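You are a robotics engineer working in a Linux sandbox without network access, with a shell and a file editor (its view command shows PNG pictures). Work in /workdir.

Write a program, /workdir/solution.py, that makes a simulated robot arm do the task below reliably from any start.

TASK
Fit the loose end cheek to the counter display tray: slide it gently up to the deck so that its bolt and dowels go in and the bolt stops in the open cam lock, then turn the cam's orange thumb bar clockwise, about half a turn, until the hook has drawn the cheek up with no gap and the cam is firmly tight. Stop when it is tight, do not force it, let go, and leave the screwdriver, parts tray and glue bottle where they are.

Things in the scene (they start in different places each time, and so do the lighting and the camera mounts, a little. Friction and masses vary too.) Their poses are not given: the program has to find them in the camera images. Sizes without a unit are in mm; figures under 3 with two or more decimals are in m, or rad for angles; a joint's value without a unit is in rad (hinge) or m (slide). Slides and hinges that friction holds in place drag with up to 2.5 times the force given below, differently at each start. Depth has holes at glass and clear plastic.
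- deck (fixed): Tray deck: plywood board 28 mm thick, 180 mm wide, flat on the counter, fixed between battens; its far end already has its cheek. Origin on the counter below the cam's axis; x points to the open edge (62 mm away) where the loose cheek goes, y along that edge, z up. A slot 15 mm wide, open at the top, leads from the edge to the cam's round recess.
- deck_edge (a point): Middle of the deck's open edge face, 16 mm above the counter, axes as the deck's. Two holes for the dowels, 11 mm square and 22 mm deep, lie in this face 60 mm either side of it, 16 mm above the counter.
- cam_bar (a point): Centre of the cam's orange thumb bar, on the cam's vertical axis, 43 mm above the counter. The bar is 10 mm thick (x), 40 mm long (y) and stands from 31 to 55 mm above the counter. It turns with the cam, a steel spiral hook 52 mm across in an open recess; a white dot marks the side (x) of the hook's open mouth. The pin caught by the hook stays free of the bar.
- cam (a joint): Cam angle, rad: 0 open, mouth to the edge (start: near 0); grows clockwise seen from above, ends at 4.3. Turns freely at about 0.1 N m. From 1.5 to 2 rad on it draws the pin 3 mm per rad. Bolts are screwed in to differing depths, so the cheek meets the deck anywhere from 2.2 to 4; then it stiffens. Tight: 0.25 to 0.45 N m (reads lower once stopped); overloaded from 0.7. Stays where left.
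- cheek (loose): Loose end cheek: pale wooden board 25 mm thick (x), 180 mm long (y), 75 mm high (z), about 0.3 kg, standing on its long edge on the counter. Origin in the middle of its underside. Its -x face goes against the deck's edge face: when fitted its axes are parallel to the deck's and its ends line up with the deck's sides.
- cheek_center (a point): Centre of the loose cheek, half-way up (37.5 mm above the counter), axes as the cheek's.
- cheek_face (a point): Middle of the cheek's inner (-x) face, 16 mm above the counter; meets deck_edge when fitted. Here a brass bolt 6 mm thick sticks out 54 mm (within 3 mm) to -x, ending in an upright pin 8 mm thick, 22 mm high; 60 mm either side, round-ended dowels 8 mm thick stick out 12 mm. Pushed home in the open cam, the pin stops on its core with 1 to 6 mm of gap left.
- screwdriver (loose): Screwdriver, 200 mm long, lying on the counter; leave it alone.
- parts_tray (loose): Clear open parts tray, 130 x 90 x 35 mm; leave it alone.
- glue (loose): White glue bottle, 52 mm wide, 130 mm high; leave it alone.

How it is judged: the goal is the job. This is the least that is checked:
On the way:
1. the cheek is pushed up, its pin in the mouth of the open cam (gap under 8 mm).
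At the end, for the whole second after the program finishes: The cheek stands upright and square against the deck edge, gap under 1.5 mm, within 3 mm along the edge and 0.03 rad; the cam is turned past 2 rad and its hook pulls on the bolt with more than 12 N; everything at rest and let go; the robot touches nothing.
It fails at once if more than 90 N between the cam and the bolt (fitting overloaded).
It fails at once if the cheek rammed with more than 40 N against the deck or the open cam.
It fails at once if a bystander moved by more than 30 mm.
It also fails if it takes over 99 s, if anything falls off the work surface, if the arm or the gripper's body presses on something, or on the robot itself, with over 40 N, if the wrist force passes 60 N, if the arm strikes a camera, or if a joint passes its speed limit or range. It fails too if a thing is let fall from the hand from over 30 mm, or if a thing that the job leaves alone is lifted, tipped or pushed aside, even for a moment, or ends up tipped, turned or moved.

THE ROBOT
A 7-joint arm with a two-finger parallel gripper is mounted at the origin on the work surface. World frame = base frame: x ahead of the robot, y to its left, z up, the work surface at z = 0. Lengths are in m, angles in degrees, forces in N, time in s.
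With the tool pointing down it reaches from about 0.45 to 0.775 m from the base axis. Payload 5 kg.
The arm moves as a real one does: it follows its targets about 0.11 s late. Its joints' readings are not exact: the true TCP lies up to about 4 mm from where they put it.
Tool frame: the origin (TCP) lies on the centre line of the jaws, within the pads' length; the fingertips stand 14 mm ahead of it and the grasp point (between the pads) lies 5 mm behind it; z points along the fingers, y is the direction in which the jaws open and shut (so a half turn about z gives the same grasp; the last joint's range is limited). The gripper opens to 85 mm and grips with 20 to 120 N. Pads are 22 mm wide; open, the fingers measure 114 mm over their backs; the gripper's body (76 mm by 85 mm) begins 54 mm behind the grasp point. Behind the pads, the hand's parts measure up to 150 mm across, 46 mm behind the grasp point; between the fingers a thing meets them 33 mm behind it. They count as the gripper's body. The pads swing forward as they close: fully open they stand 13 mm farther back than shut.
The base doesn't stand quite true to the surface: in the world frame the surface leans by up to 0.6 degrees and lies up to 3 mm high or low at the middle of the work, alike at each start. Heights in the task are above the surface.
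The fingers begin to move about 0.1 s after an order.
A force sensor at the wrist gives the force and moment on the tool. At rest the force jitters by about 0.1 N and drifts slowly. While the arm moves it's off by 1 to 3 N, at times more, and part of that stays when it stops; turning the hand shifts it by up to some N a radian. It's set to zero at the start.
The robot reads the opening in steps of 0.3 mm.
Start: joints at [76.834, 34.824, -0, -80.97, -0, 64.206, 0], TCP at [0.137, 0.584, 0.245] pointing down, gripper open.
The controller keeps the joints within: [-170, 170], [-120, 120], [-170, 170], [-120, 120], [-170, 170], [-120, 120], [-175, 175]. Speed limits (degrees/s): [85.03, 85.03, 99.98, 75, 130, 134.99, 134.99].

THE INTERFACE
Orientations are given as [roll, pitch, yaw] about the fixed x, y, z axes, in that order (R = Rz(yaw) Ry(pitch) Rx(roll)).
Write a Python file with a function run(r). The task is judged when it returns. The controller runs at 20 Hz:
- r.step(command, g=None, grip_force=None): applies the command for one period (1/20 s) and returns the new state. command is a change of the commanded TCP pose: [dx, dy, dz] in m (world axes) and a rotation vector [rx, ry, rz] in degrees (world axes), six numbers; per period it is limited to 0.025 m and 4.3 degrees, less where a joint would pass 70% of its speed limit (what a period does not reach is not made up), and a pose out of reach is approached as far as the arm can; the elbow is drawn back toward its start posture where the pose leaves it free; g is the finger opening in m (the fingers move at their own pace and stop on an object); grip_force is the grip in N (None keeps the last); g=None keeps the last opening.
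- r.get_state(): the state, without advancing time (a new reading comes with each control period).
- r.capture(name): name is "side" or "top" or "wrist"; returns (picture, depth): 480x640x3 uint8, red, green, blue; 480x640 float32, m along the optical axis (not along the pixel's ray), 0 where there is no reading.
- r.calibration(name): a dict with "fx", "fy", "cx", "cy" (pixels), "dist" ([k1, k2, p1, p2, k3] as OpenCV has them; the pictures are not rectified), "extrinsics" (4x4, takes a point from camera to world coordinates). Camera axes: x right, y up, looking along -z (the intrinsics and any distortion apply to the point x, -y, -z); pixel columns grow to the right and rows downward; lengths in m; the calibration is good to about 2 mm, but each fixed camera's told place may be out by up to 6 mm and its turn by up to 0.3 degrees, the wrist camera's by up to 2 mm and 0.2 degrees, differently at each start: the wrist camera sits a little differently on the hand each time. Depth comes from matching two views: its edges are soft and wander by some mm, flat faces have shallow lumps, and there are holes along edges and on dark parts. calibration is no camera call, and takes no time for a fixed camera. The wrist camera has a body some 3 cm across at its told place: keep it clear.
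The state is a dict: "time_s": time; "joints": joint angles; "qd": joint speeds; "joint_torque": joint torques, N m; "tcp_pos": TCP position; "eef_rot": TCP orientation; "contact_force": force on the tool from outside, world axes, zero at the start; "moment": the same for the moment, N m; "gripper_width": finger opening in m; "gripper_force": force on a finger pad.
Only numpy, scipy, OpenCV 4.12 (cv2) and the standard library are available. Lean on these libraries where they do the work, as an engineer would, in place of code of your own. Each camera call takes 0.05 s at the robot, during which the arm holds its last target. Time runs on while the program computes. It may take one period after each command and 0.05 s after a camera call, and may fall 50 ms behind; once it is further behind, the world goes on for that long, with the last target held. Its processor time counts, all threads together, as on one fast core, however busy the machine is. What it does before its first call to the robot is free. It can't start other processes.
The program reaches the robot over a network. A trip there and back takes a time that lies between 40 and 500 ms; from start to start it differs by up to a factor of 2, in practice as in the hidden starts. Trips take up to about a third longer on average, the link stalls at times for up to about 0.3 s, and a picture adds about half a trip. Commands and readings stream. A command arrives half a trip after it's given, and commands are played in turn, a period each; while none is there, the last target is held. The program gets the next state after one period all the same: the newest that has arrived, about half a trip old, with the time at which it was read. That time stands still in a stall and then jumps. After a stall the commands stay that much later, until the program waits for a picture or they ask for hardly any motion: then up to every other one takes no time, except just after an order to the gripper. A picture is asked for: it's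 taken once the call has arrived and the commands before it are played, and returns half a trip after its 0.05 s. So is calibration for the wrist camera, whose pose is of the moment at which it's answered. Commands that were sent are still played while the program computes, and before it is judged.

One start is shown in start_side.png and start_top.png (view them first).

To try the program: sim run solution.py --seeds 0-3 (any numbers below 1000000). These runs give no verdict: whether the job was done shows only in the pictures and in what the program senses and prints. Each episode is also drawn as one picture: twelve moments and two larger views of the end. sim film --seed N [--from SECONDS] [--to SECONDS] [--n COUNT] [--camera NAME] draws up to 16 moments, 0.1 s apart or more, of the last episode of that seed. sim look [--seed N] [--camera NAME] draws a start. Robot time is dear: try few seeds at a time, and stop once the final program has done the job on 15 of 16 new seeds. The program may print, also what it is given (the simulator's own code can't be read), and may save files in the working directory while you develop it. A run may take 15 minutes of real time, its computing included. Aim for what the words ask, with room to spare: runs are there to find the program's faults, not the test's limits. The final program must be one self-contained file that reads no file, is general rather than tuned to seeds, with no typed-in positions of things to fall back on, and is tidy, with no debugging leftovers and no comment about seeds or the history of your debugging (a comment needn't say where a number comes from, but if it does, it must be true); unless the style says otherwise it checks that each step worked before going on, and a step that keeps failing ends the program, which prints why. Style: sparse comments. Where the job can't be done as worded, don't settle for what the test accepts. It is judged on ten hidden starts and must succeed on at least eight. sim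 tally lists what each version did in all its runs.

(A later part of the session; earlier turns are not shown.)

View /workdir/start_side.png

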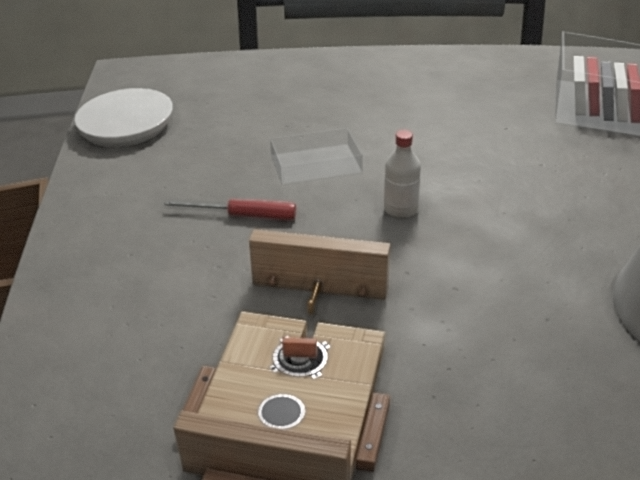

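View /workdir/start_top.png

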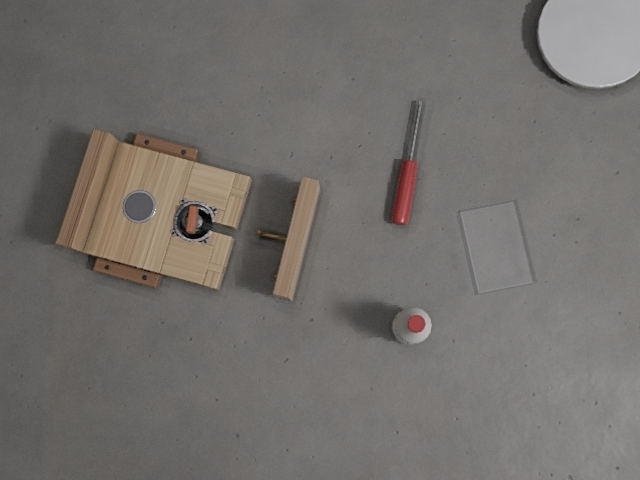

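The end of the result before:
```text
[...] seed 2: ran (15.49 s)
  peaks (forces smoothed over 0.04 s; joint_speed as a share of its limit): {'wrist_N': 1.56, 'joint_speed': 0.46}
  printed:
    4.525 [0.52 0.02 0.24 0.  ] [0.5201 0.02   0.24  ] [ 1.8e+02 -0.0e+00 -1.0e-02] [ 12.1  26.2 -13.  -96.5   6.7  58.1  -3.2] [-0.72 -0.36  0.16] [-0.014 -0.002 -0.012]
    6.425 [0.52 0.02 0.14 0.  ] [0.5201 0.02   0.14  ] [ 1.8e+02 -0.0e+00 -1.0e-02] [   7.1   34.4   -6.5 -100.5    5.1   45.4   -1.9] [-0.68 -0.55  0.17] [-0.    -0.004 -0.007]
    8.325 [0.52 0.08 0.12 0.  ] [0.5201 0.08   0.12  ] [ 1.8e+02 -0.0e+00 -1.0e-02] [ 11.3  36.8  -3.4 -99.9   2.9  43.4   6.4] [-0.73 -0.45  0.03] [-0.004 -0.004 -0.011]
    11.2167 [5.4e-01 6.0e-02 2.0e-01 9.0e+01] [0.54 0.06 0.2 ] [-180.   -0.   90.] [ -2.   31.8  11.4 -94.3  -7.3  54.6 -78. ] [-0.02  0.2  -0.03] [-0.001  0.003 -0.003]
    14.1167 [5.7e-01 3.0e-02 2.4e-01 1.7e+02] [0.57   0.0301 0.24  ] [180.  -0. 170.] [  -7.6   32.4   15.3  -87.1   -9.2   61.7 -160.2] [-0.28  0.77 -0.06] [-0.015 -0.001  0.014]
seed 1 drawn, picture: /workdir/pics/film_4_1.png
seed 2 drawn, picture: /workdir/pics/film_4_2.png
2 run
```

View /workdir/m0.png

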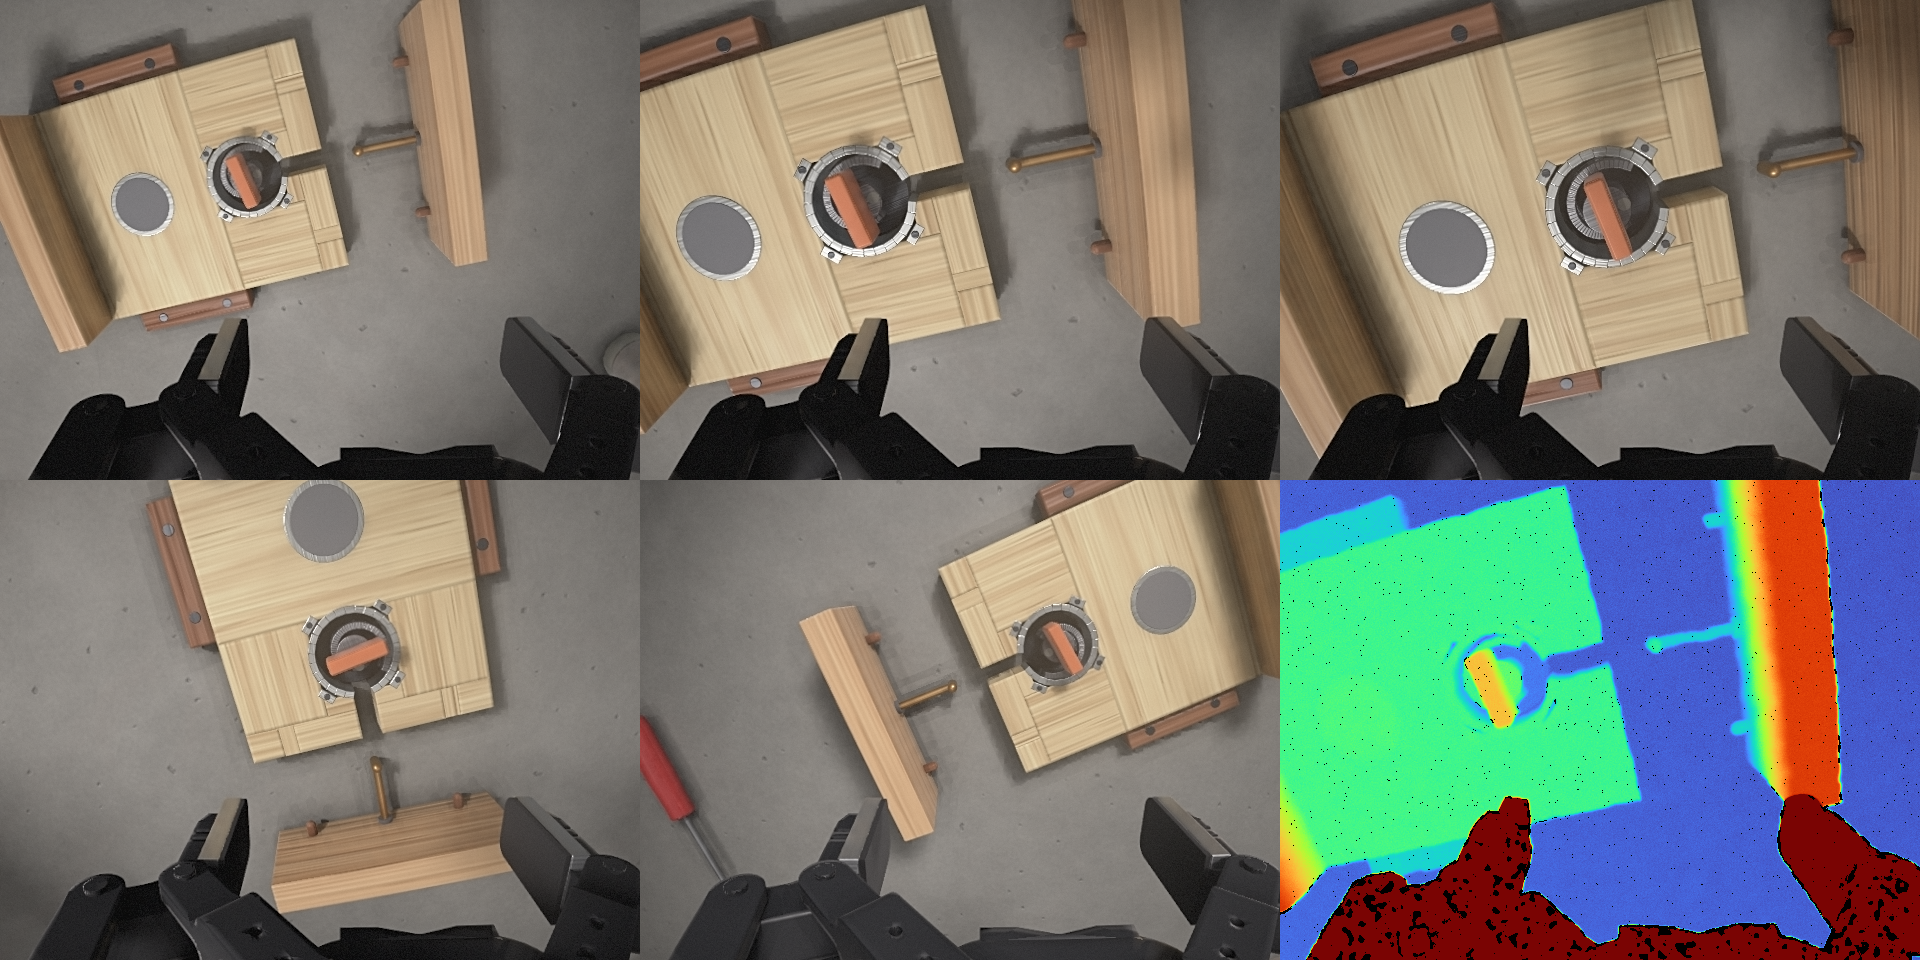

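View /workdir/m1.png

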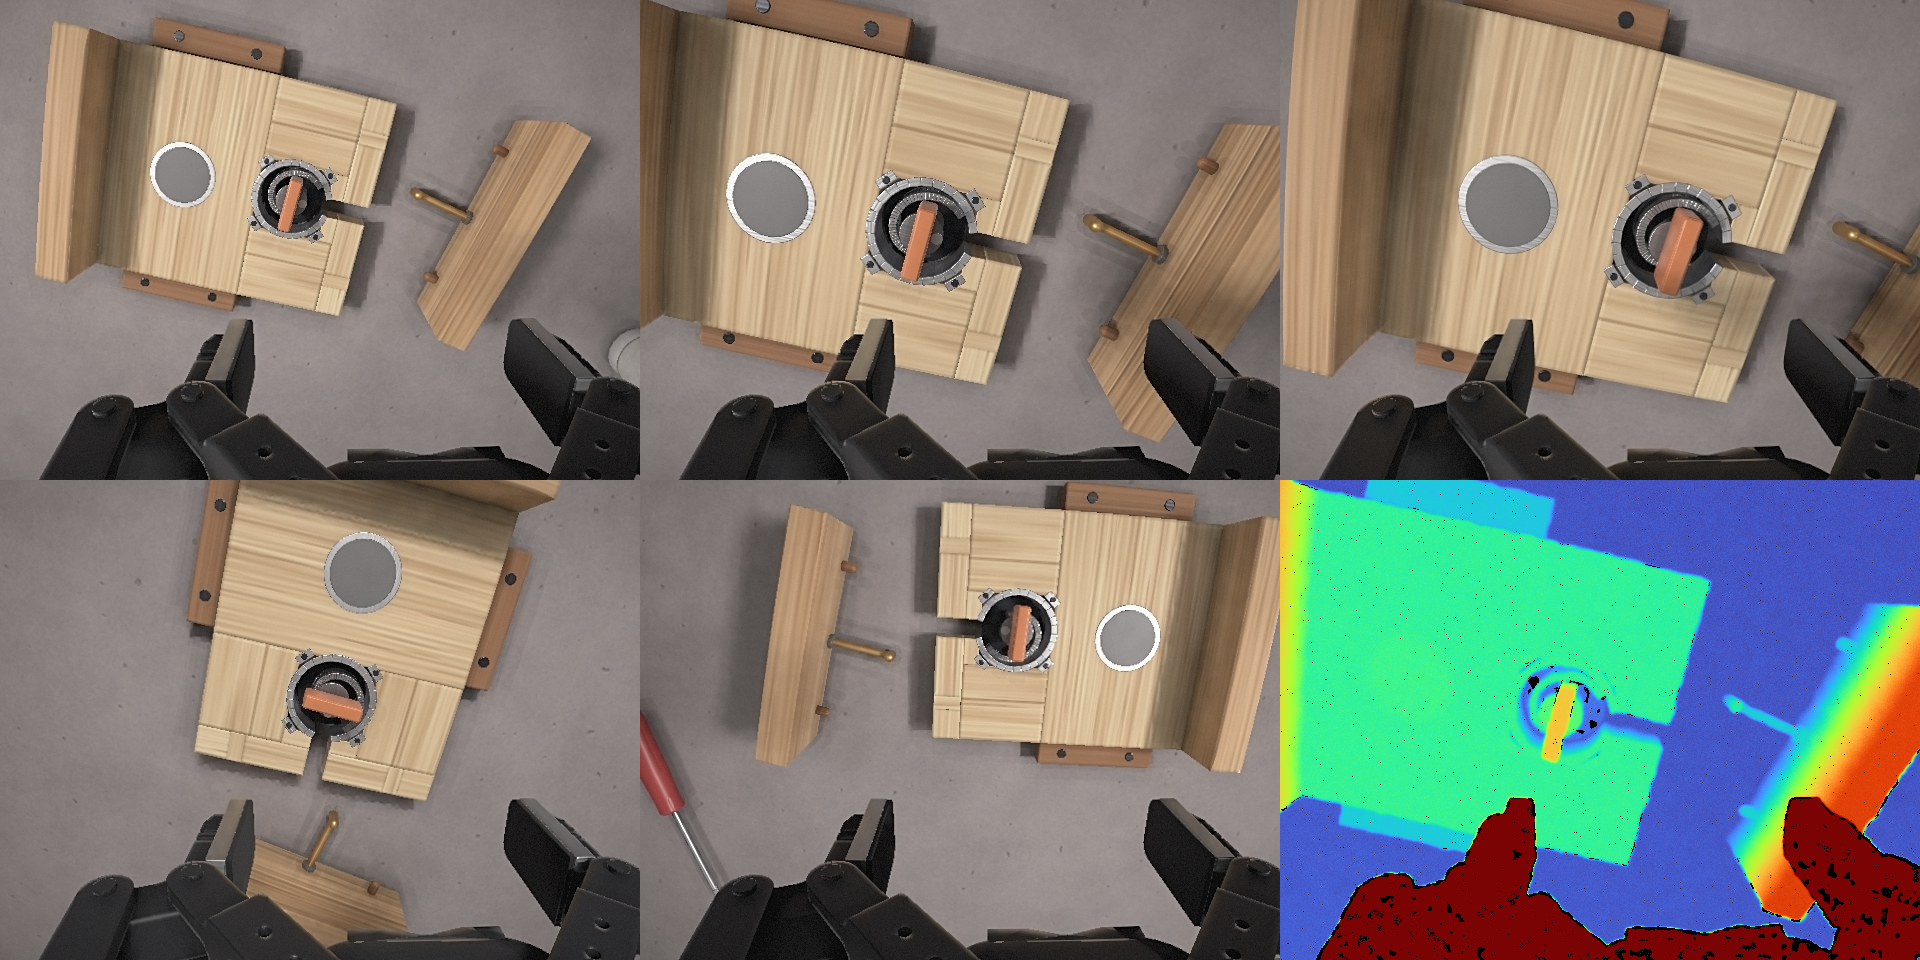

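```bash
cd /workdir; cat > vis.py <<'E'
import cv2
import numpy as np
from scipy.ndimage import map_coordinates
from scipy.optimize import least_squares
from scipy.spatial.transform import Rotation

DECK_H, DECK_EDGE, HALF_WIDTH = 0.028, 0.062, 0.090
CHEEK_H, CHEEK_HALF = 0.075, 0.0125
BAR_TOP, BAR_BOTTOM, BAR_HALF_X, BAR_HALF_Y = 0.055, 0.031, 0.005, 0.020

# An outline is (top, bottom, sides); a side is (outward normal, distance, from, to).
DECK = (DECK_H, 0.0, [((1, 0), DECK_EDGE, -0.086, -0.012), ((1, 0), DECK_EDGE, 0.012, 0.086),
                      ((0, 1), HALF_WIDTH, -0.058, 0.020), ((0, -1), HALF_WIDTH, -0.020, 0.058)])
CHEEK = (CHEEK_H, 0.0, [((1, 0), CHEEK_HALF, -0.086, 0.086), ((-1, 0), CHEEK_HALF, -0.086, 0.086),
                        ((0, 1), HALF_WIDTH, -0.009, 0.009), ((0, -1), HALF_WIDTH, -0.009, 0.009)])
BAR = (BAR_TOP, BAR_BOTTOM, [((1, 0), BAR_HALF_X, -0.017, 0.017), ((-1, 0), BAR_HALF_X, -0.017, 0.017),
                             ((0, 1), BAR_HALF_Y, -0.003, 0.003), ((0, -1), BAR_HALF_Y, -0.003, 0.003)])


class Failure(Exception):
    pass


def rot2(a):
    return np.array([[np.cos(a), -np.sin(a)], [np.sin(a), np.cos(a)]])


def wrap(a, period=2 * np.pi):
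    return (a + period / 2) % period - period / 2


class View:
    """One picture with its point cloud and the counter's plane."""

    STRIDE = 2

    def __init__(self, picture, depth, calib):
        self.picture, self.depth = picture.astype(np.float32), depth
        self.K = np.array([[calib["fx"], 0, calib["cx"]], [0, calib["fy"], calib["cy"]], [0, 0, 1]])
        self.dist = np.array(calib["dist"], float)
        extrinsics = np.array(calib["extrinsics"])
        self.R, self.eye = extrinsics[:3, :3] * [1, -1, -1], extrinsics[:3, 3]
        v, u = np.mgrid[:480:self.STRIDE, :640:self.STRIDE]
        pixels = np.dstack([u, v]).reshape(-1, 1, 2).astype(np.float32)
        rays = cv2.undistortPoints(pixels, self.K, self.dist).reshape(*u.shape, 2)
        d = cv2.medianBlur(depth, 3)[v, u]
        self.points = (np.dstack([rays, np.ones(u.shape)]) * d[..., None]) @ self.R.T + self.eye
        self.colour = self.picture[v, u]
        sample = self.points[::3, ::3][d[::3, ::3] > 0]
        rows = np.c_[sample[:, :2], np.ones(len(sample))]
        self.plane = np.zeros(3)
        for band in (0.014, 0.007, 0.004, 0.003):
            flat = np.abs(sample[:, 2] - rows @ self.plane) < band
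            if flat.sum() < 100:
                raise Failure("the counter is not in view")
            self.plane = np.linalg.lstsq(rows[flat], sample[flat, 2], rcond=None)[0]
        self.height = np.where(d > 0, self.points[..., 2] - self.ground(self.points[..., :2]), -1)

    def ground(self, xy):
        return xy @ self.plane[:2] + self.plane[2]

    def lift(self, xy, height):
        """World points at a height over the counter points xy, along the counter's normal."""
        return np.concatenate([xy - height * self.plane[:2], self.ground(xy)[..., None] + height], -1)

    def project(self, points):
        local = (points.reshape(-1, 3) - self.eye) @ self.R
        uv = cv2.projectPoints(local, np.zeros(3), np.zeros(3), self.K, self.dist)[0]
        return uv.reshape(*points.shape[:-1], 2), local[:, 2].reshape(points.shape[:-1])

    def blobs(self, mask):
        """Bounding rectangles of a mask's patches: (centre, angle of the short side, short, long)."""
        count, labels, stats, _ = cv2.connectedComponentsWithStats(mask.astype(np.uint8))
        found = []
        for i in range(1, count):
            if stats[i, cv2.CC_STAT_AREA] >= 8:
                centre, size, angle = cv2.minAreaRect(1000 * self.points[labels == i][:, :2].astype(np.float32))
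                angle = np.radians(angle + (90 if size[0] > size[1] else 0))
                found.append((np.array(centre) / 1000, angle, min(size) / 1000, max(size) / 1000))
        return found

    def edge_points(self, outline, pose, reach):
        """Where the colour drops from warm to grey across an outline's silhouette."""
        top, bottom, sides = outline
        turn = rot2(pose[2])
        eye = turn.T @ (self.eye[:2] + self.eye[2] * self.plane[:2] - pose[:2])
        warmth = self.picture[..., 0] - self.picture[..., 2]
        offsets = np.arange(-reach - 0.001, reach + 0.00101, 0.0002)
        found = []
        for normal, distance, start, stop in sides:
            normal = np.array(normal, float)
            along = np.linspace(start, stop, int(np.clip((stop - start) / 0.003, 12, 40)))
            base = distance * normal + along[:, None] * [-normal[1], normal[0]]
            xy = (base[:, None] + offsets[:, None] * normal) @ turn.T + pose[:2]
            uv, expected = self.project(self.lift(xy, top if eye @ normal < distance else bottom))
            inside = np.all((uv > 3) & (uv < [636, 476]), axis=(1, 2))
            at = [uv[..., 1], uv[..., 0]]
            depth = map_coordinates(self.depth, at, order=0)
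            hidden = np.any((depth > 0) & (depth < expected - 0.045), axis=1)
            profile = map_coordinates(warmth, at, order=1)
            drop = -gaussian_filter1d(profile, 2.5, axis=1, order=1, mode="nearest")
            for i in np.flatnonzero(inside & ~hidden):
                k = 4 + np.argmax(drop[i, 4:-4])
                a, b, c = drop[i, k - 1:k + 2]
                if b > 1.0 and b > max(a, c):
                    shift = 0.5 * (a - c) / (a - 2 * b + c)
                    found.append([*(xy[i, k] + shift * (xy[i, k + 1] - xy[i, k])), *normal, distance])
        return np.array(found).reshape(-1, 5)

    def fit(self, outline, pose, reach=0.008, dbg=None):
        pose = np.array(pose, float)
        for span in (reach, 0.003, 0.0015):
            edges = self.edge_points(outline, pose, span)
            if len(edges) < 20:
                raise Failure("too few edges in view")
            def misfit(p):
                return 1000 * (np.sum((edges[:, :2] - p[:2]) @ rot2(p[2]) * edges[:, 2:4], 1) - edges[:, 4])
            pose = least_squares(misfit, pose, loss="soft_l1", f_scale=0.3, x_scale=[1, 1, 10]).x
        if dbg is not None:
            m=misfit(pose)
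            for n in [(1,0),(-1,0),(0,1),(0,-1)]:
                k=np.all(edges[:,2:4]==n,1)
                if k.any(): dbg.append('%d:%.2f/%.2f'%(k.sum(),np.median(m[k]),m[k].std()))
                else: dbg.append('-')
        return pose

from scipy.ndimage import gaussian_filter1d

def survey(view):
    """Rough poses (x, y, heading) of the deck and the loose cheek from the overhead picture."""
    red, green, blue = np.moveaxis(view.colour, -1, 0)
    boards = [b for b in view.blobs((np.abs(view.height - 0.072) < 0.014) & (red > 1.1 * blue))
              if b[2] < 0.045 and 0.15 < b[3] < 0.21]
    bars = [b for b in view.blobs((np.abs(view.height - 0.05) < 0.014) & (red > 1.35 * green))
            if b[2] < 0.025 and 0.02 < b[3] < 0.055]
    for cam, *_ in bars:
        for fixed, loose in itertools.permutations(boards, 2):
            axis = cam - fixed[0]
            heading = np.arctan2(axis[1], axis[0])
            ahead, aside = rot2(heading).T @ (loose[0] - cam)
            between = np.linalg.norm(view.points[..., :2] - (cam + fixed[0]) / 2, axis=-1) < 0.03
            if (DECK_EDGE < ahead < 0.35 and abs(aside) < 0.12 and between.any()
                    and abs(wrap(fixed[1] - heading, np.pi)) < 0.2
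                    and abs(np.median(view.height[between]) - DECK_H) < 0.008):
                return np.r_[cam, heading], np.r_[loose[0], heading + wrap(loose[1] - heading, np.pi)]
    raise Failure("deck and cheek not found")
import itertools
E
cat > t1.py <<'E'
from vis import *
import pickle,glob,time
np.set_printoptions(precision=2,suppress=True,linewidth=200)
f_=lambda p:np.r_[p[:2]*1000,np.degrees(p[2])]
for f in sorted(glob.glob('d/p1*')):
    o=pickle.load(open(f,'rb'))
    (im,d),c=o['top'];t=time.time();v=View(im,d,c);deck,cheek=survey(v);print(time.time()-t,f_(deck),f_(cheek),v.plane*1000)
    for (im,d),c,s in o['w']:
        t=time.time();v=View(im,d,c);g=[[],[],[]]
        D=v.fit(DECK,deck,.012,g[0])
        try:C=v.fit(CHEEK,cheek,.012,g[1])
        except Failure: C=D*np.nan
        B=v.fit(BAR,D,.004,g[2])
        print('t%.2f'%(time.time()-t),'pl',v.plane[:2]*1000,'%.2f'%(v.ground(deck[:2])*1000),'D',f_(D),'C',f_(np.r_[rot2(D[2]).T@(C-D)[:2],C[2]-D[2]]),'B',f_(np.r_[rot2(D[2]).T@(B-D)[:2],B[2]-D[2]]),'hts',[round(1000*np.median(v.height[abs(v.height-h)<.004]),2) for h in (.028,.055,.075)])
        print('     ',g)
E
python3 t1.py
```

```text
0.021319866180419922 [542.51 108.43 -76.  ] [575.59 -44.34 -76.82] [-6.93 10.84  0.71]
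t0.06 pl [-4.17  4.95] 1.20 D [545.31  96.69 -75.96] C [151.93  -3.8   -2.4 ] B [-2.13 -0.06 -0.84] hts [np.float64(27.93), np.float64(54.74), np.float64(74.71)]
      [['48:-0.01/0.17', '-', '26:-0.18/0.13', '26:-0.26/0.19'], ['39:-0.34/0.08', '31:-0.71/0.21', '-', '12:0.02/0.12'], ['12:-0.61/0.52', '7:-1.50/0.70', '12:-0.76/0.35', '11:-0.65/0.18']]
t0.06 pl [-4.11  4.35] 1.18 D [545.32  96.64 -75.9 ] C [157.66 108.16  -2.98] B [0.23 0.05 7.58] hts [np.float64(27.89), np.float64(54.61), np.float64(74.77)]
      [['48:-0.00/0.10', '-', '24:-0.19/0.07', '22:-0.23/0.07'], ['20:-0.58/0.27', '19:-0.71/0.31', '-', '-'], ['12:-0.72/0.16', '12:-0.73/0.08', '12:-0.54/0.13', '12:-0.57/0.04']]
t0.05 pl [-3.74  4.07] 1.26 D [546.    96.69 -75.93] C [nan nan nan] B [-0.2  -0.04  7.69] hts [np.float64(27.91), np.float64(54.79), np.float64(74.66)]
      [['47:0.03/0.11', '-', '17:-0.35/0.07', '26:-0.18/0.11'], [], ['12:-0.62/0.10', '12:-0.61/0.08', '12:-0.84/0.42', '12:-0.82/0.05']]
t0.06 pl [-3.48  2.13] 0.90 D [543.82  94.6  -75.93] C [151.57  -3.86  -2.38] B [ 0.34 -0.09  7.06] hts [np.float64(27.94), np.float64(54.78), np.float64(74.66)]
      [['48:0.02/0.13', '-', '26:-0.22/0.13', '26:-0.19/0.09'], ['37:-0.33/0.12', '33:-1.26/0.78', '-', '10:-0.01/0.10'], ['12:-0.94/0.17', '12:-0.98/0.26', '12:-0.45/0.07', '12:-0.45/0.04']]
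Traceback (most recent call last):
  File "/workdir/t1.py", line 10, in <module>
    D=v.fit(DECK,deck,.012,g[0])
  File "/workdir/vis.py", line 115, in fit
    raise Failure("too few edges in view")
vis.Failure: too few edges in view
```

```bash
cd /workdir; cat > solution.py <<'E'
"""Slide the loose cheek up to the tray's deck and draw it tight with the cam lock."""
import itertools

import cv2
import numpy as np
from scipy.ndimage import gaussian_filter1d, map_coordinates
from scipy.optimize import least_squares
from scipy.spatial.transform import Rotation

DT = 0.05
DECK_H, DECK_EDGE, HALF_WIDTH = 0.028, 0.062, 0.090
CHEEK_H, CHEEK_HALF = 0.075, 0.0125
BAR_TOP, BAR_BOTTOM, BAR_HALF_X, BAR_HALF_Y = 0.055, 0.031, 0.005, 0.020
FITTED_X = DECK_EDGE + CHEEK_HALF
GRASP_H, HOVER_H, OVERVIEW_H = 0.052, 0.115, 0.255

# An outline is (top, bottom, sides); a side is (outward normal, distance, from, to).
DECK = (DECK_H, 0.0, [((1, 0), DECK_EDGE, -0.086, -0.012), ((1, 0), DECK_EDGE, 0.012, 0.086),
                      ((0, 1), HALF_WIDTH, -0.058, 0.020), ((0, -1), HALF_WIDTH, -0.020, 0.058)])
DECK_SIDES = (DECK_H, 0.0, DECK[2][2:])
CHEEK = (CHEEK_H, None, [((1, 0), CHEEK_HALF, -0.086, 0.086), ((-1, 0), CHEEK_HALF, -0.086, 0.086),
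                         ((0, 1), HALF_WIDTH, -0.009, 0.009), ((0, -1), HALF_WIDTH, -0.009, 0.009)])
BAR = (BAR_TOP, BAR_BOTTOM, [((1, 0), BAR_HALF_X, -0.017, 0.017), ((-1, 0), BAR_HALF_X, -0.017, 0.017),
                             ((0, 1), BAR_HALF_Y, -0.003, 0.003), ((0, -1), BAR_HALF_Y, -0.003, 0.003)])


class Failure(Exception):
    pass


def rot2(a):
    return np.array([[np.cos(a), -np.sin(a)], [np.sin(a), np.cos(a)]])


def wrap(a, period=2 * np.pi):
    return (a + period / 2) % period - period / 2


def place(frame, x, y):
    return frame[:2] + rot2(frame[2]) @ [x, y]


def relative(frame, pose):
    return np.r_[rot2(frame[2]).T @ (pose[:2] - frame[:2]), wrap(pose[2] - frame[2])]


def deadband(x, width):
    return x - np.clip(x, -width, width)


class View:
    """One picture with its point cloud and the counter's plane. Poses are (x, y, heading)."""

    def __init__(self, picture, depth, calib):
        picture = picture.astype(np.float32)
        self.depth, self.warmth = depth, picture[..., 0] - picture[..., 2]
        self.K = np.array([[calib["fx"], 0, calib["cx"]], [0, calib["fy"], calib["cy"]], [0, 0, 1]])
        self.dist = np.array(calib["dist"], float)
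        extrinsics = np.array(calib["extrinsics"])
        self.R, self.eye = extrinsics[:3, :3] * [1, -1, -1], extrinsics[:3, 3]
        v, u = np.mgrid[:depth.shape[0]:2, :depth.shape[1]:2]
        pixels = np.dstack([u, v]).reshape(-1, 1, 2).astype(np.float32)
        rays = cv2.undistortPoints(pixels, self.K, self.dist).reshape(*u.shape, 2)
        d = cv2.medianBlur(depth, 3)[v, u]
        self.points = (np.dstack([rays, np.ones(u.shape)]) * d[..., None]) @ self.R.T + self.eye
        self.red, self.green, self.blue = np.moveaxis(picture[v, u], -1, 0)
        sample = self.points[::3, ::3][d[::3, ::3] > 0]
        rows = np.c_[sample[:, :2], np.ones(len(sample))]
        self.plane = np.zeros(3)
        for band in (0.014, 0.007, 0.004, 0.003):
            flat = np.abs(sample[:, 2] - rows @ self.plane) < band
            if flat.sum() < 100:
                raise Failure("the counter is not in view")
            self.plane = np.linalg.lstsq(rows[flat], sample[flat, 2], rcond=None)[0]
        self.height = np.where(d > 0, self.points[..., 2] - self.ground(self.points[..., :2]), -1)

    def ground(self, xy):
        return xy @ self.plane[:2] + self.plane[2]

    def project(self, xy, height):
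        """Pixels and depths of the points that stand at a height over the counter points xy."""
        points = np.concatenate([xy - height * self.plane[:2], self.ground(xy)[..., None] + height], -1)
        local = (points.reshape(-1, 3) - self.eye) @ self.R
        uv = cv2.projectPoints(local, np.zeros(3), np.zeros(3), self.K, self.dist)[0]
        return uv.reshape(xy.shape), local[:, 2].reshape(xy.shape[:-1])

    def patches(self, mask, widest, length):
        """Poses of a mask's oblong patches, headed along their short side."""
        count, labels, stats, _ = cv2.connectedComponentsWithStats(mask.astype(np.uint8))
        found = []
        for i in range(1, count):
            if stats[i, cv2.CC_STAT_AREA] >= 8:
                millimetres = 1000 * self.points[labels == i][:, :2].astype(np.float32)
                centre, size, angle = cv2.minAreaRect(millimetres)
                if min(size) / 1000 < widest and length[0] < max(size) / 1000 < length[1]:
                    found.append(np.r_[np.array(centre) / 1000, np.radians(angle + 90 * (size[0] > size[1]))])
        return found

    def boards(self):
        return self.patches((np.abs(self.height - 0.072) < 0.014) & (self.red > 1.1 * self.blue), 0.045, (0.15, 0.21))

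    def bars(self):
        return self.patches((np.abs(self.height - 0.05) < 0.014) & (self.red > 1.3 * self.green), 0.025, (0.02, 0.055))

    def edge_points(self, outline, pose, reach):
        """Where the colour drops from warm to grey across an outline's silhouette."""
        top, bottom, sides = outline
        turn = rot2(pose[2])
        eye = turn.T @ (self.eye[:2] + self.eye[2] * self.plane[:2] - pose[:2])
        offsets = np.arange(-reach - 0.001, reach + 0.0011, 0.0002)
        found = []
        for normal, distance, start, stop in sides:
            normal = np.array(normal, float)
            height = top if eye @ normal < distance else bottom
            if height is None:
                continue
            along = np.linspace(start, stop, int(np.clip((stop - start) / 0.003, 12, 40)))
            base = distance * normal + along[:, None] * [-normal[1], normal[0]]
            xy = (base[:, None] + offsets[:, None] * normal) @ turn.T + pose[:2]
            uv, expected = self.project(xy, height)
            inside = np.all((uv > 3) & (uv < np.array(self.depth.shape[::-1]) - 4), axis=(1, 2))
            at = [uv[..., 1], uv[..., 0]]
            depth = map_coordinates(self.depth, at, order=0)
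            hidden = np.any((depth > 0) & (depth < expected - 0.045), axis=1)
            profile = map_coordinates(self.warmth, at, order=1)
            drop = -gaussian_filter1d(profile, 2.5, axis=1, order=1, mode="nearest")
            for i in np.flatnonzero(inside & ~hidden):
                k = 4 + np.argmax(drop[i, 4:-4])
                a, b, c = drop[i, k - 1:k + 2]
                if b > max(a, c, 1.0):
                    shift = 0.5 * (a - c) / (a - 2 * b + c)
                    found.append([*(xy[i, k] + shift * (xy[i, k + 1] - xy[i, k])), *normal, distance])
        return np.array(found).reshape(-1, 5)

    def fit(self, outline, guess, reach=0.006):
        """Refine a pose on the colour edges; what they leave open stays at the guess."""
        pose = guess = np.array(guess, float)
        for span in (reach, 0.003, 0.0015):
            edges = self.edge_points(outline, pose, span)
            if len(edges) < 8:
                raise Failure("an outline is not where it was expected")

            def misfit(p):
                off = np.sum((edges[:, :2] - p[:2]) @ rot2(p[2]) * edges[:, 2:4], axis=1) - edges[:, 4]
                return np.r_[1000 * off, (p - guess) * [30, 30, 1]]

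            pose = least_squares(misfit, pose, loss="soft_l1", f_scale=0.3, x_scale=[1, 1, 10]).x
        return pose

    def find_bar(self, near):
        """The thumb bar's pose; of its two like headings, the one closer to near's."""
        bars = [b for b in self.bars() if np.linalg.norm(b[:2] - near[:2]) < 0.03]
        if len(bars) != 1:
            raise Failure("the thumb bar is not in view")
        return self.fit(BAR, [*bars[0][:2], near[2] + wrap(bars[0][2] - near[2], np.pi)], 0.003)

    def survey(self):
        """Rough poses of the deck and the loose cheek."""
        for bar, (fixed, loose) in itertools.product(self.bars(), itertools.permutations(self.boards(), 2)):
            axis = bar[:2] - fixed[:2]
            deck = np.r_[bar[:2], np.arctan2(axis[1], axis[0])]
            ahead, aside, _ = relative(deck, loose)
            between = np.linalg.norm(self.points[..., :2] - (bar[:2] + fixed[:2]) / 2, axis=-1) < 0.03
            if (DECK_EDGE < ahead < 0.35 and abs(aside) < 0.12 and between.any()
                    and abs(wrap(fixed[2] - deck[2], np.pi)) < 0.2
                    and abs(np.median(self.height[between]) - DECK_H) < 0.008):
                return deck, np.r_[loose[:2], deck[2] + wrap(loose[2] - deck[2], np.pi)]
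        raise Failure("deck and cheek are not in the overhead picture")


class Arm:
    """Keeps the commanded pose: a position, and a yaw about the counter's normal."""

    def __init__(self, robot):
        self.robot, self.state = robot, robot.get_state()
        self.pos = np.array(self.state["tcp_pos"], float)
        self.yaw = np.radians(self.state["eef_rot"][2])
        self.plane = np.zeros(3)
        self.turn = self.orientation(self.yaw)
        self.fresh = True
        self.zero = np.zeros(4)

    def orientation(self, yaw):
        lean = Rotation.from_rotvec([self.plane[1], -self.plane[0], 0])
        return lean * Rotation.from_euler("xyz", [np.pi, 0, yaw])

    def over(self, xy, height):
        return np.r_[xy - height * self.plane[:2], xy @ self.plane[:2] + self.plane[2] + height]

    def step(self, shift=(0, 0, 0), dyaw=0.0, **gripper):
        self.pos, self.yaw = self.pos + shift, self.yaw + dyaw
        turn = self.orientation(self.yaw)
        command = np.r_[shift, (turn * self.turn.inv()).as_rotvec(degrees=True)]
        before, self.turn = self.state["time_s"], turn
        self.state = self.robot.step(command, **gripper)
        self.fresh = self.state["time_s"] > before

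    def wait(self, seconds):
        for _ in range(round(seconds / DT)):
            self.step()

    def lag(self):
        """How far the last reading is behind the command, in position and yaw."""
        return self.pos - self.state["tcp_pos"], wrap(self.yaw - np.radians(self.state["eef_rot"][2]))

    def load(self):
        """Force and moment about the vertical since the last tare."""
        return np.r_[self.state["contact_force"], self.state["moment"][2]] - self.zero

    def mean_load(self, count=6):
        loads = []
        while len(loads) < count:
            self.step()
            if self.fresh:
                loads.append(self.load())
        return np.mean(loads, axis=0)

    def tare(self):
        self.zero = self.zero + self.mean_load()

    def settle(self):
        for _ in range(60):
            self.step()
            offset, twist = self.lag()
            if np.linalg.norm(offset) < 0.001 and abs(twist) < 0.005 and np.abs(self.state["qd"]).max() < 0.5:
                return
        raise Failure("the arm does not reach its target")

    def move(self, pos, yaw=None, speed=0.15, limit=None, settle=True):
        shift, dyaw = pos - self.pos, 0.0 if yaw is None else yaw - self.yaw
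        seconds = max(np.linalg.norm(shift) / speed, abs(dyaw) / 0.95, 0.4)
        t = np.linspace(0, 1, int(seconds / DT) + 2)
        for part in np.diff(t * t * (3 - 2 * t)):
            self.step(part * shift, part * dyaw)
            if limit and np.linalg.norm(self.load()[:3]) > limit:
                raise Failure("the hand met something on its way")
        if settle:
            self.settle()

    def rise(self, height=HOVER_H):
        self.move(np.r_[self.pos[:2], self.over(self.pos[:2], height)[2]], speed=0.1, settle=False)

    def open(self, width):
        self.step(g=width)
        for _ in range(60):
            self.step()
            if abs(self.state["gripper_width"] - width) < 0.003:
                return
        raise Failure("the fingers do not open")

    def grip(self, thickness, force):
        self.step(g=0.0, grip_force=force)
        for _ in range(60):
            self.step()
            if self.state["gripper_force"] > 0.5 * force:
                break
        self.wait(0.3)
        if abs(self.state["gripper_width"] - thickness) > 0.004:
            raise Failure(f"the fingers closed to {1000 * self.state['gripper_width']:.0f} mm, not on the part")

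    def look(self, camera="wrist"):
        return View(*self.robot.capture(camera), self.robot.calibration(camera))


def fmt(p):
    return np.r_[p[:2] * 1000, np.degrees(p[2])].round(2)


class Job:
    def __init__(self, robot):
        self.arm = Arm(robot)

    def say(self, *a):
        print(round(self.arm.state["time_s"], 1), *a)

    def locate(self):
        arm = self.arm
        deck, cheek = arm.look("top").survey()
        aside = relative(deck, cheek)[1]
        arm.move(arm.over(place(deck, 0.075, aside / 2 - 0.028), OVERVIEW_H), deck[2] + np.pi / 2, speed=0.22)
        view = arm.look()
        bar = view.find_bar(deck)
        shift = np.r_[bar[:2] - deck[:2], 0]
        self.deck = view.fit(DECK, deck + shift)
        self.cheek = view.fit(CHEEK, cheek + shift, 0.008)
        self.bar = bar
        arm.plane = view.plane
        self.say("deck", fmt(self.deck), "cheek", fmt(relative(self.deck, self.cheek)), "bar", fmt(relative(self.deck, bar)), view.plane)

    def sight_cheek(self):
        view = self.arm.look()
        self.cheek = view.fit(CHEEK, self.cheek)
        d = relative(self.deck, view.fit(DECK_SIDES, self.deck, 0.004))
        offset = relative(self.deck, self.cheek) - [FITTED_X, d[1], 0]
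        self.say("sight", fmt(offset), "deck", fmt(d), view.plane, self.arm.load().round(2))
        return offset

    def slide(self, shift, dyaw, speed):
        arm = self.arm
        shift = rot2(self.deck[2]) @ shift
        seconds = max(np.linalg.norm(shift) / speed, abs(dyaw) / 0.2, 0.4)
        t = np.linspace(0, 1, int(seconds / DT) + 2)
        for part in np.diff(t * t * (3 - 2 * t)):
            load = arm.load()
            if np.linalg.norm(load[:2]) > 12:
                raise Failure("the cheek caught on something")
            arm.step(np.r_[part * shift, part * shift @ arm.plane[:2] + self.float_z()], part * dyaw)
        self.cheek = self.cheek + np.r_[shift, dyaw]
        arm.settle()

    def float_z(self):
        return np.clip(4e-6 * deadband(self.arm.load()[2], 1.0), -1e-4, 1e-4) * self.arm.fresh

    def fit_cheek(self):
        arm = self.arm
        arm.step(g=0.055)
        arm.move(arm.over(self.cheek[:2], HOVER_H), self.cheek[2] + np.pi / 2)
        arm.tare()
        arm.move(arm.over(self.cheek[:2], GRASP_H), speed=0.06, limit=12)
        arm.tare()
        arm.grip(2 * CHEEK_HALF, 40)
        self.say("gripped", arm.state["gripper_width"], arm.load().round(2))
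        for _ in range(15):
            arm.step([0, 0, self.float_z()])
        gap, aside, skew = self.sight_cheek()
        self.slide([max(0.072 - gap, 0), -aside], -skew, 0.03)
        gap, aside, skew = self.sight_cheek()
        self.slide([0, -aside], -skew, 0.03)
        self.slide([0.017 - gap, 0], 0, 0.02)
        gap, aside, skew = self.sight_cheek()
        self.slide([0, -aside], -skew, 0.03)
        axes = rot2(self.deck[2])
        start = arm.pos.copy()
        while True:
            force = axes.T @ arm.load()[:2]
            travelled = axes[:, 0] @ (start - arm.pos)[:2]
            if force[0] > 8 or gap - travelled < -0.003:
                break
            shift = axes @ [-0.003 * DT, 4e-6 * deadband(force[1], 1.5)] * arm.fresh
            arm.step(np.r_[shift, shift @ arm.plane[:2] + self.float_z()])
        self.say("pushed", gap - travelled, arm.mean_load(12).round(2))
        self.cheek[:2] += (arm.pos - start)[:2]
        self.sight_cheek()
        arm.open(0.045)
        arm.rise()

    def turn_cam(self):
        arm = self.arm
        seen = []
        for extra in (np.pi / 2, 0):
            arm.move(arm.over(self.deck[:2], HOVER_H), self.bar[2] + np.pi / 2 + extra)
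            view = arm.look()
            bar = view.find_bar(self.bar)
            seen.append(bar[:2])
            self.say("bar", fmt(relative(self.deck, bar)), "cheek", fmt(relative(np.r_[bar[:2], self.deck[2]], view.fit(CHEEK, self.cheek))) if extra == 0 else 0)
        error = np.linalg.solve(rot2(np.pi / 2) - np.eye(2), seen[0] - seen[1])
        axis = seen[1] - error
        self.say("hand-eye", error)
        arm.open(0.035)
        arm.move(arm.over(axis, GRASP_H), bar[2] + np.pi / 2, speed=0.06, limit=12)
        arm.tare()
        arm.grip(2 * BAR_HALF_X, 40)
        self.say("gripped", arm.state["gripper_width"], arm.load().round(2))
        self.angle = lambda: self.offset - arm.yaw
        self.offset = self.deck[2] + np.pi / 2
        self.twist(1.3, 0.5, 0.5)
        arm.settle()
        self.say("stroke", arm.load().round(2), arm.pos - arm.over(axis, GRASP_H))
        arm.open(0.035)
        low = arm.pos.copy()
        arm.rise(0.085)
        arm.move(arm.pos, arm.yaw + np.pi)
        self.offset += np.pi
        arm.move(low, speed=0.06, limit=12)
        arm.tare()
        arm.grip(2 * BAR_HALF_X, 40)
        self.say("gripped", arm.state["gripper_width"], arm.load().round(2))
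        self.twist(4.2, 0.15, 0.36)
        self.say("tight", self.angle(), arm.mean_load(15).round(2), arm.pos - arm.over(axis, GRASP_H))
        arm.open(0.035)
        arm.rise()
        arm.move(arm.over(axis, HOVER_H + 0.05), self.deck[2] + np.pi / 2)
        view = arm.look()
        bar = view.find_bar(np.r_[axis, self.deck[2]])
        self.say("bar", fmt(relative(self.deck, bar)), "cheek", fmt(relative(np.r_[bar[:2], self.deck[2]], view.fit(CHEEK, self.cheek))))

    def twist(self, stop, speed, torque):
        arm = self.arm
        while self.angle() < stop and arm.load()[3] < torque:
            shift = np.clip(4e-6 * deadband(arm.load()[:3], 1.5), -1e-4, 1e-4)
            arm.step(shift * arm.fresh, -speed * DT * arm.fresh)


def run(r):
    job = Job(r)
    try:
        job.locate()
        job.fit_cheek()
        job.turn_cam()
    except Failure as failure:
        print("Stopped:", failure)
E
cat > tail.py <<'E'


_run = run
def run(r):
    import pickle, time
    class P:
        log=[];pics=[]
        def step(s,c,**k):
            st=r.step(c,**k); s.log.append((np.array(c),k,st)); return st
        def get_state(s): return r.get_state()
        def capture(s,n):
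            s.im=r.capture(n); return s.im
        def calibration(s,n):
            c=r.calibration(n); s.pics.append((n,s.im,c,len(s.log))); return c
    p=P()
    try: _run(p)
    finally:
        name='d/r_%d.pkl'%(time.time()*1000%1e9); print(name)
        pickle.dump((p.log,p.pics),open(name,'wb'))
E
cat solution.py tail.py > dev.py; sim run dev.py --seeds 1; python3 -c "import matplotlib; print(matplotlib.__version__)"
```

```text
seed 1: ran (7.72 s)
  peaks (forces smoothed over 0.04 s; joint_speed as a share of its limit): {'wrist_N': 0.83, 'joint_speed': 0.36}
  printed:
    Stopped: the arm does not reach its target
    d/r_222332475.pkl
seed 1 drawn, picture: /workdir/pics/film_5_1.png
1 run
Traceback (most recent call last):
  File "<string>", line 1, in <module>
    import matplotlib; print(matplotlib.__version__)
    ^^^^^^^^^^^^^^^^^
ModuleNotFoundError: No module named 'matplotlib'
```

```bash
cd /workdir; python3 -c "
import pickle,numpy as np
np.set_printoptions(precision=4,suppress=True,linewidth=200)
log,p=pickle.load(open('d/r_222332475.pkl','rb'))
c=np.cumsum([l[0] for l in log],0)
for i in range(0,len(log),6):
    s=log[i][2];print(s['time_s'],log[0][2]['tcp_pos']+c[i,:3],s['tcp_pos'],c[i,5]+76.83,s['eef_rot'],s['joints'].round(0),abs(s['qd']).max())"
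```

```text
0.2083 [0.1369 0.5838 0.2453] [0.1367 0.5842 0.2453] 76.78302829563725 [179.999    0.0026  76.8346] [ 77.  35.  -0. -81.  -0.  64.   0.] 0.06893235088056628
0.5083 [0.1502 0.5651 0.2456] [0.1393 0.5804 0.2453] 74.67608361010426 [-179.9992    0.0005   76.4093] [ 77.  34.  -0. -82.   0.  64.   0.] 7.571267231713106
0.8083 [0.1801 0.5229 0.2464] [0.1582 0.5539 0.2458] 69.91059069475709 [-179.9975    0.0019   73.4052] [ 75.  32.  -1. -86.   1.  62.   0.] 19.13602551292622
1.1083 [0.2227 0.4629 0.2474] [0.1926 0.5056 0.2467] 63.13762258546863 [179.9992   0.0029  67.9546] [ 71.  28.  -3. -92.   1.  60.   0.] 23.745233257640976
1.4083 [0.2738 0.3909 0.2487] [0.2384 0.4413 0.2479] 55.008252318111744 [179.9937  -0.004   60.6948] [ 66.  23.  -5. -99.   2.  58.  -1.] 21.82554780814148
1.7083 [0.3293 0.3126 0.25  ] [0.2913 0.3668 0.2492] 46.173552928559246 [179.9947  -0.0006  52.2864] [  59.   19.   -9. -105.    3.   56.   -4.] 26.248578137186307
2.0083 [0.3851 0.2339 0.2514] [0.3473 0.2879 0.2505] 37.28459745268402 [179.9956  -0.0006  43.3667] [  50.   17.  -13. -108.    4.   56.   -8.] 28.872737728826998
2.3083 [0.4372 0.1605 0.2527] [0.4023 0.2104 0.2519] 28.9924589263589 [-179.9976   -0.0011   34.602 ] [  41.   18.  -16. -107.    6.   56.  -12.] 30.461353089442078
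2.6083 [0.4815 0.0981 0.2538] [0.4522 0.1398 0.2531] 21.94821038545677 [180.      -0.0009  26.6334] [  32.   20.  -19. -104.    8.   57.  -16.] 28.171165783031533
2.9083 [0.5138 0.0525 0.2546] [0.493  0.0821 0.2541] 16.802924865850457 [179.9983  -0.0007  20.1251] [ 25.  23. -19. -99.   9.  59. -18.] 22.76494793326611
3.2083 [0.5301 0.0295 0.255 ] [0.5206 0.043  0.2548] 14.207675403412843 [179.9947  -0.0062  15.7235] [ 19.  26. -19. -95.   9.  60. -18.] 14.546024061430469
3.5083 [0.5313 0.0279 0.255 ] [0.531  0.0281 0.255 ] 14.0217980706405 [179.9937   0.0041  14.0554] [ 16.  27. -18. -94.   9.  61. -18.] 5.939303674019327
3.8083 [0.5313 0.0279 0.255 ] [0.5313 0.0279 0.255 ] 14.0217980706405 [-179.9987   -0.0003   14.021 ] [ 15.  27. -16. -94.   8.  61. -17.] 5.574049349122579
4.1083 [0.5313 0.0279 0.255 ] [0.5313 0.0279 0.255 ] 14.0217980706405 [179.9991   0.0015  14.0237] [ 14.  27. -14. -94.   7.  61. -17.] 5.024578522334908
4.4083 [0.5313 0.0279 0.255 ] [0.5313 0.0279 0.255 ] 14.0217980706405 [-179.9968   -0.0018   14.0231] [ 13.  26. -13. -94.   6.  61. -16.] 4.491952424856322
4.7083 [0.5313 0.0279 0.255 ] [0.5313 0.0279 0.255 ] 14.0217980706405 [-179.9982    0.0008   14.0254] [ 12.  26. -12. -94.   6.  61. -16.] 4.086837972445809
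5.0083 [0.5313 0.0279 0.255 ] [0.5313 0.0279 0.255 ] 14.0217980706405 [179.9977  -0.002   14.024 ] [ 11.  26. -10. -94.   5.  61. -15.] 3.615042339316561
5.3083 [0.5313 0.0279 0.255 ] [0.5313 0.0279 0.255 ] 14.0217980706405 [-179.9979    0.0021   14.0319] [ 10.  26.  -9. -94.   5.  61. -15.] 3.2727640544111556
5.6083 [0.5313 0.0279 0.255 ] [0.5313 0.0279 0.255 ] 14.0217980706405 [179.9991   0.001   14.0272] [  9.  26.  -8. -94.   4.  61. -14.] 2.936311888791242
5.9083 [0.5313 0.0279 0.255 ] [0.5313 0.0279 0.255 ] 14.0217980706405 [-179.9987   -0.0042   14.0192] [  9.  26.  -8. -94.   4.  61. -14.] 2.656063183215853
6.2083 [0.5313 0.0279 0.255 ] [0.5313 0.0279 0.255 ] 14.0217980706405 [179.999   -0.0016  14.0224] [  8.  26.  -7. -94.   3.  61. -14.] 2.399698919743582
```

```bash
cd /workdir; python3 - <<'E'
s=open('solution.py').read()
s=s.replace('''            self.step()
            offset, twist = self.lag()
            if np.linalg.norm(offset) < 0.001 and abs(twist) < 0.005 and np.abs(self.state["qd"]).max() < 0.5:
                return
''','''            before = self.state["tcp_pos"]
            self.step()
            offset, twist = self.lag()
            still = self.fresh and np.linalg.norm(self.state["tcp_pos"] - before) < 1e-4
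            if still and np.linalg.norm(offset) < 0.001 and abs(twist) < 0.005:
                return
''')
open('solution.py','w').write(s)
E
cat solution.py tail.py > dev.py; sim run dev.py --seeds 1
```

```text
seed 1: ran (55.79 s, 0.13 s of it while the program computed)
  peaks (forces smoothed over 0.04 s; joint_speed as a share of its limit): {'wrist_N': 12.9, 'joint_speed': 0.51}
  printed:
    3.7 deck [544.97  96.51 -75.98] cheek [151.46  -4.41  -2.39] bar [-0.87 -0.28  8.41] [-0.00409999  0.00467133  0.0029593 ]
    8.3 gripped 0.024395 [-0.23 -0.29  2.5   0.  ]
    9.1 sight [74.63 -4.62 -2.37] deck [ 0.   -0.55  0.13] [-0.005433    0.00325964  0.00367319] [ 0.16 -0.2   0.82  0.01]
    10.1 sight [ 7.47e+01 -2.60e-01 -6.00e-02] deck [ 0.   -0.69  0.21] [-0.00591641  0.00303491  0.00397844] [-2.85 -1.41  2.06 -0.05]
    14.0 sight [16.96 -0.31  0.04] deck [ 0.   -0.25  0.18] [-0.00657774  0.00419288  0.00453496] [ 0.68 -1.69 -0.78  0.  ]
    21.0 pushed 0.00030798468318037064 [  2.84 -11.8   -1.32   0.02]
    21.0 sight [ 1.18 -0.11 -0.03] deck [ 0.   -0.17  0.17] [-0.00670548  0.00443166  0.0046307 ] [ 2.88e+00 -1.24e+01 -1.30e+00  1.00e-02]
    24.4 bar [ 2.18 -1.49  8.19] cheek 0
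    26.7 bar [0.36 0.74 8.71] cheek [ 7.642e+01 -5.500e-01 -5.000e-02]
    26.7 hand-eye [-0.00029151  0.00200947]
    29.7 gripped 0.008896999999999999 [-2.44  2.77  5.4  -0.04]
    32.9 stroke [-0.21  4.07  1.3   0.09] [-9.94915014e-05  5.33177783e-04  2.45812049e-04]
    39.2 gripped 0.008896999999999999 [-0.53 -0.    4.78  0.06]
    52.2 tight 3.1605140092156114 [ 0.89 -2.49  0.03  0.41] [-9.94915014e-05  4.48001651e-04  5.81070340e-04]
    54.0 bar [0.49 0.75 1.58] cheek [ 7.349e+01 -2.160e+00 -3.000e-02]
    d/r_222388244.pkl
seed 1 drawn, picture: /workdir/pics/film_6_1.png
1 run
```

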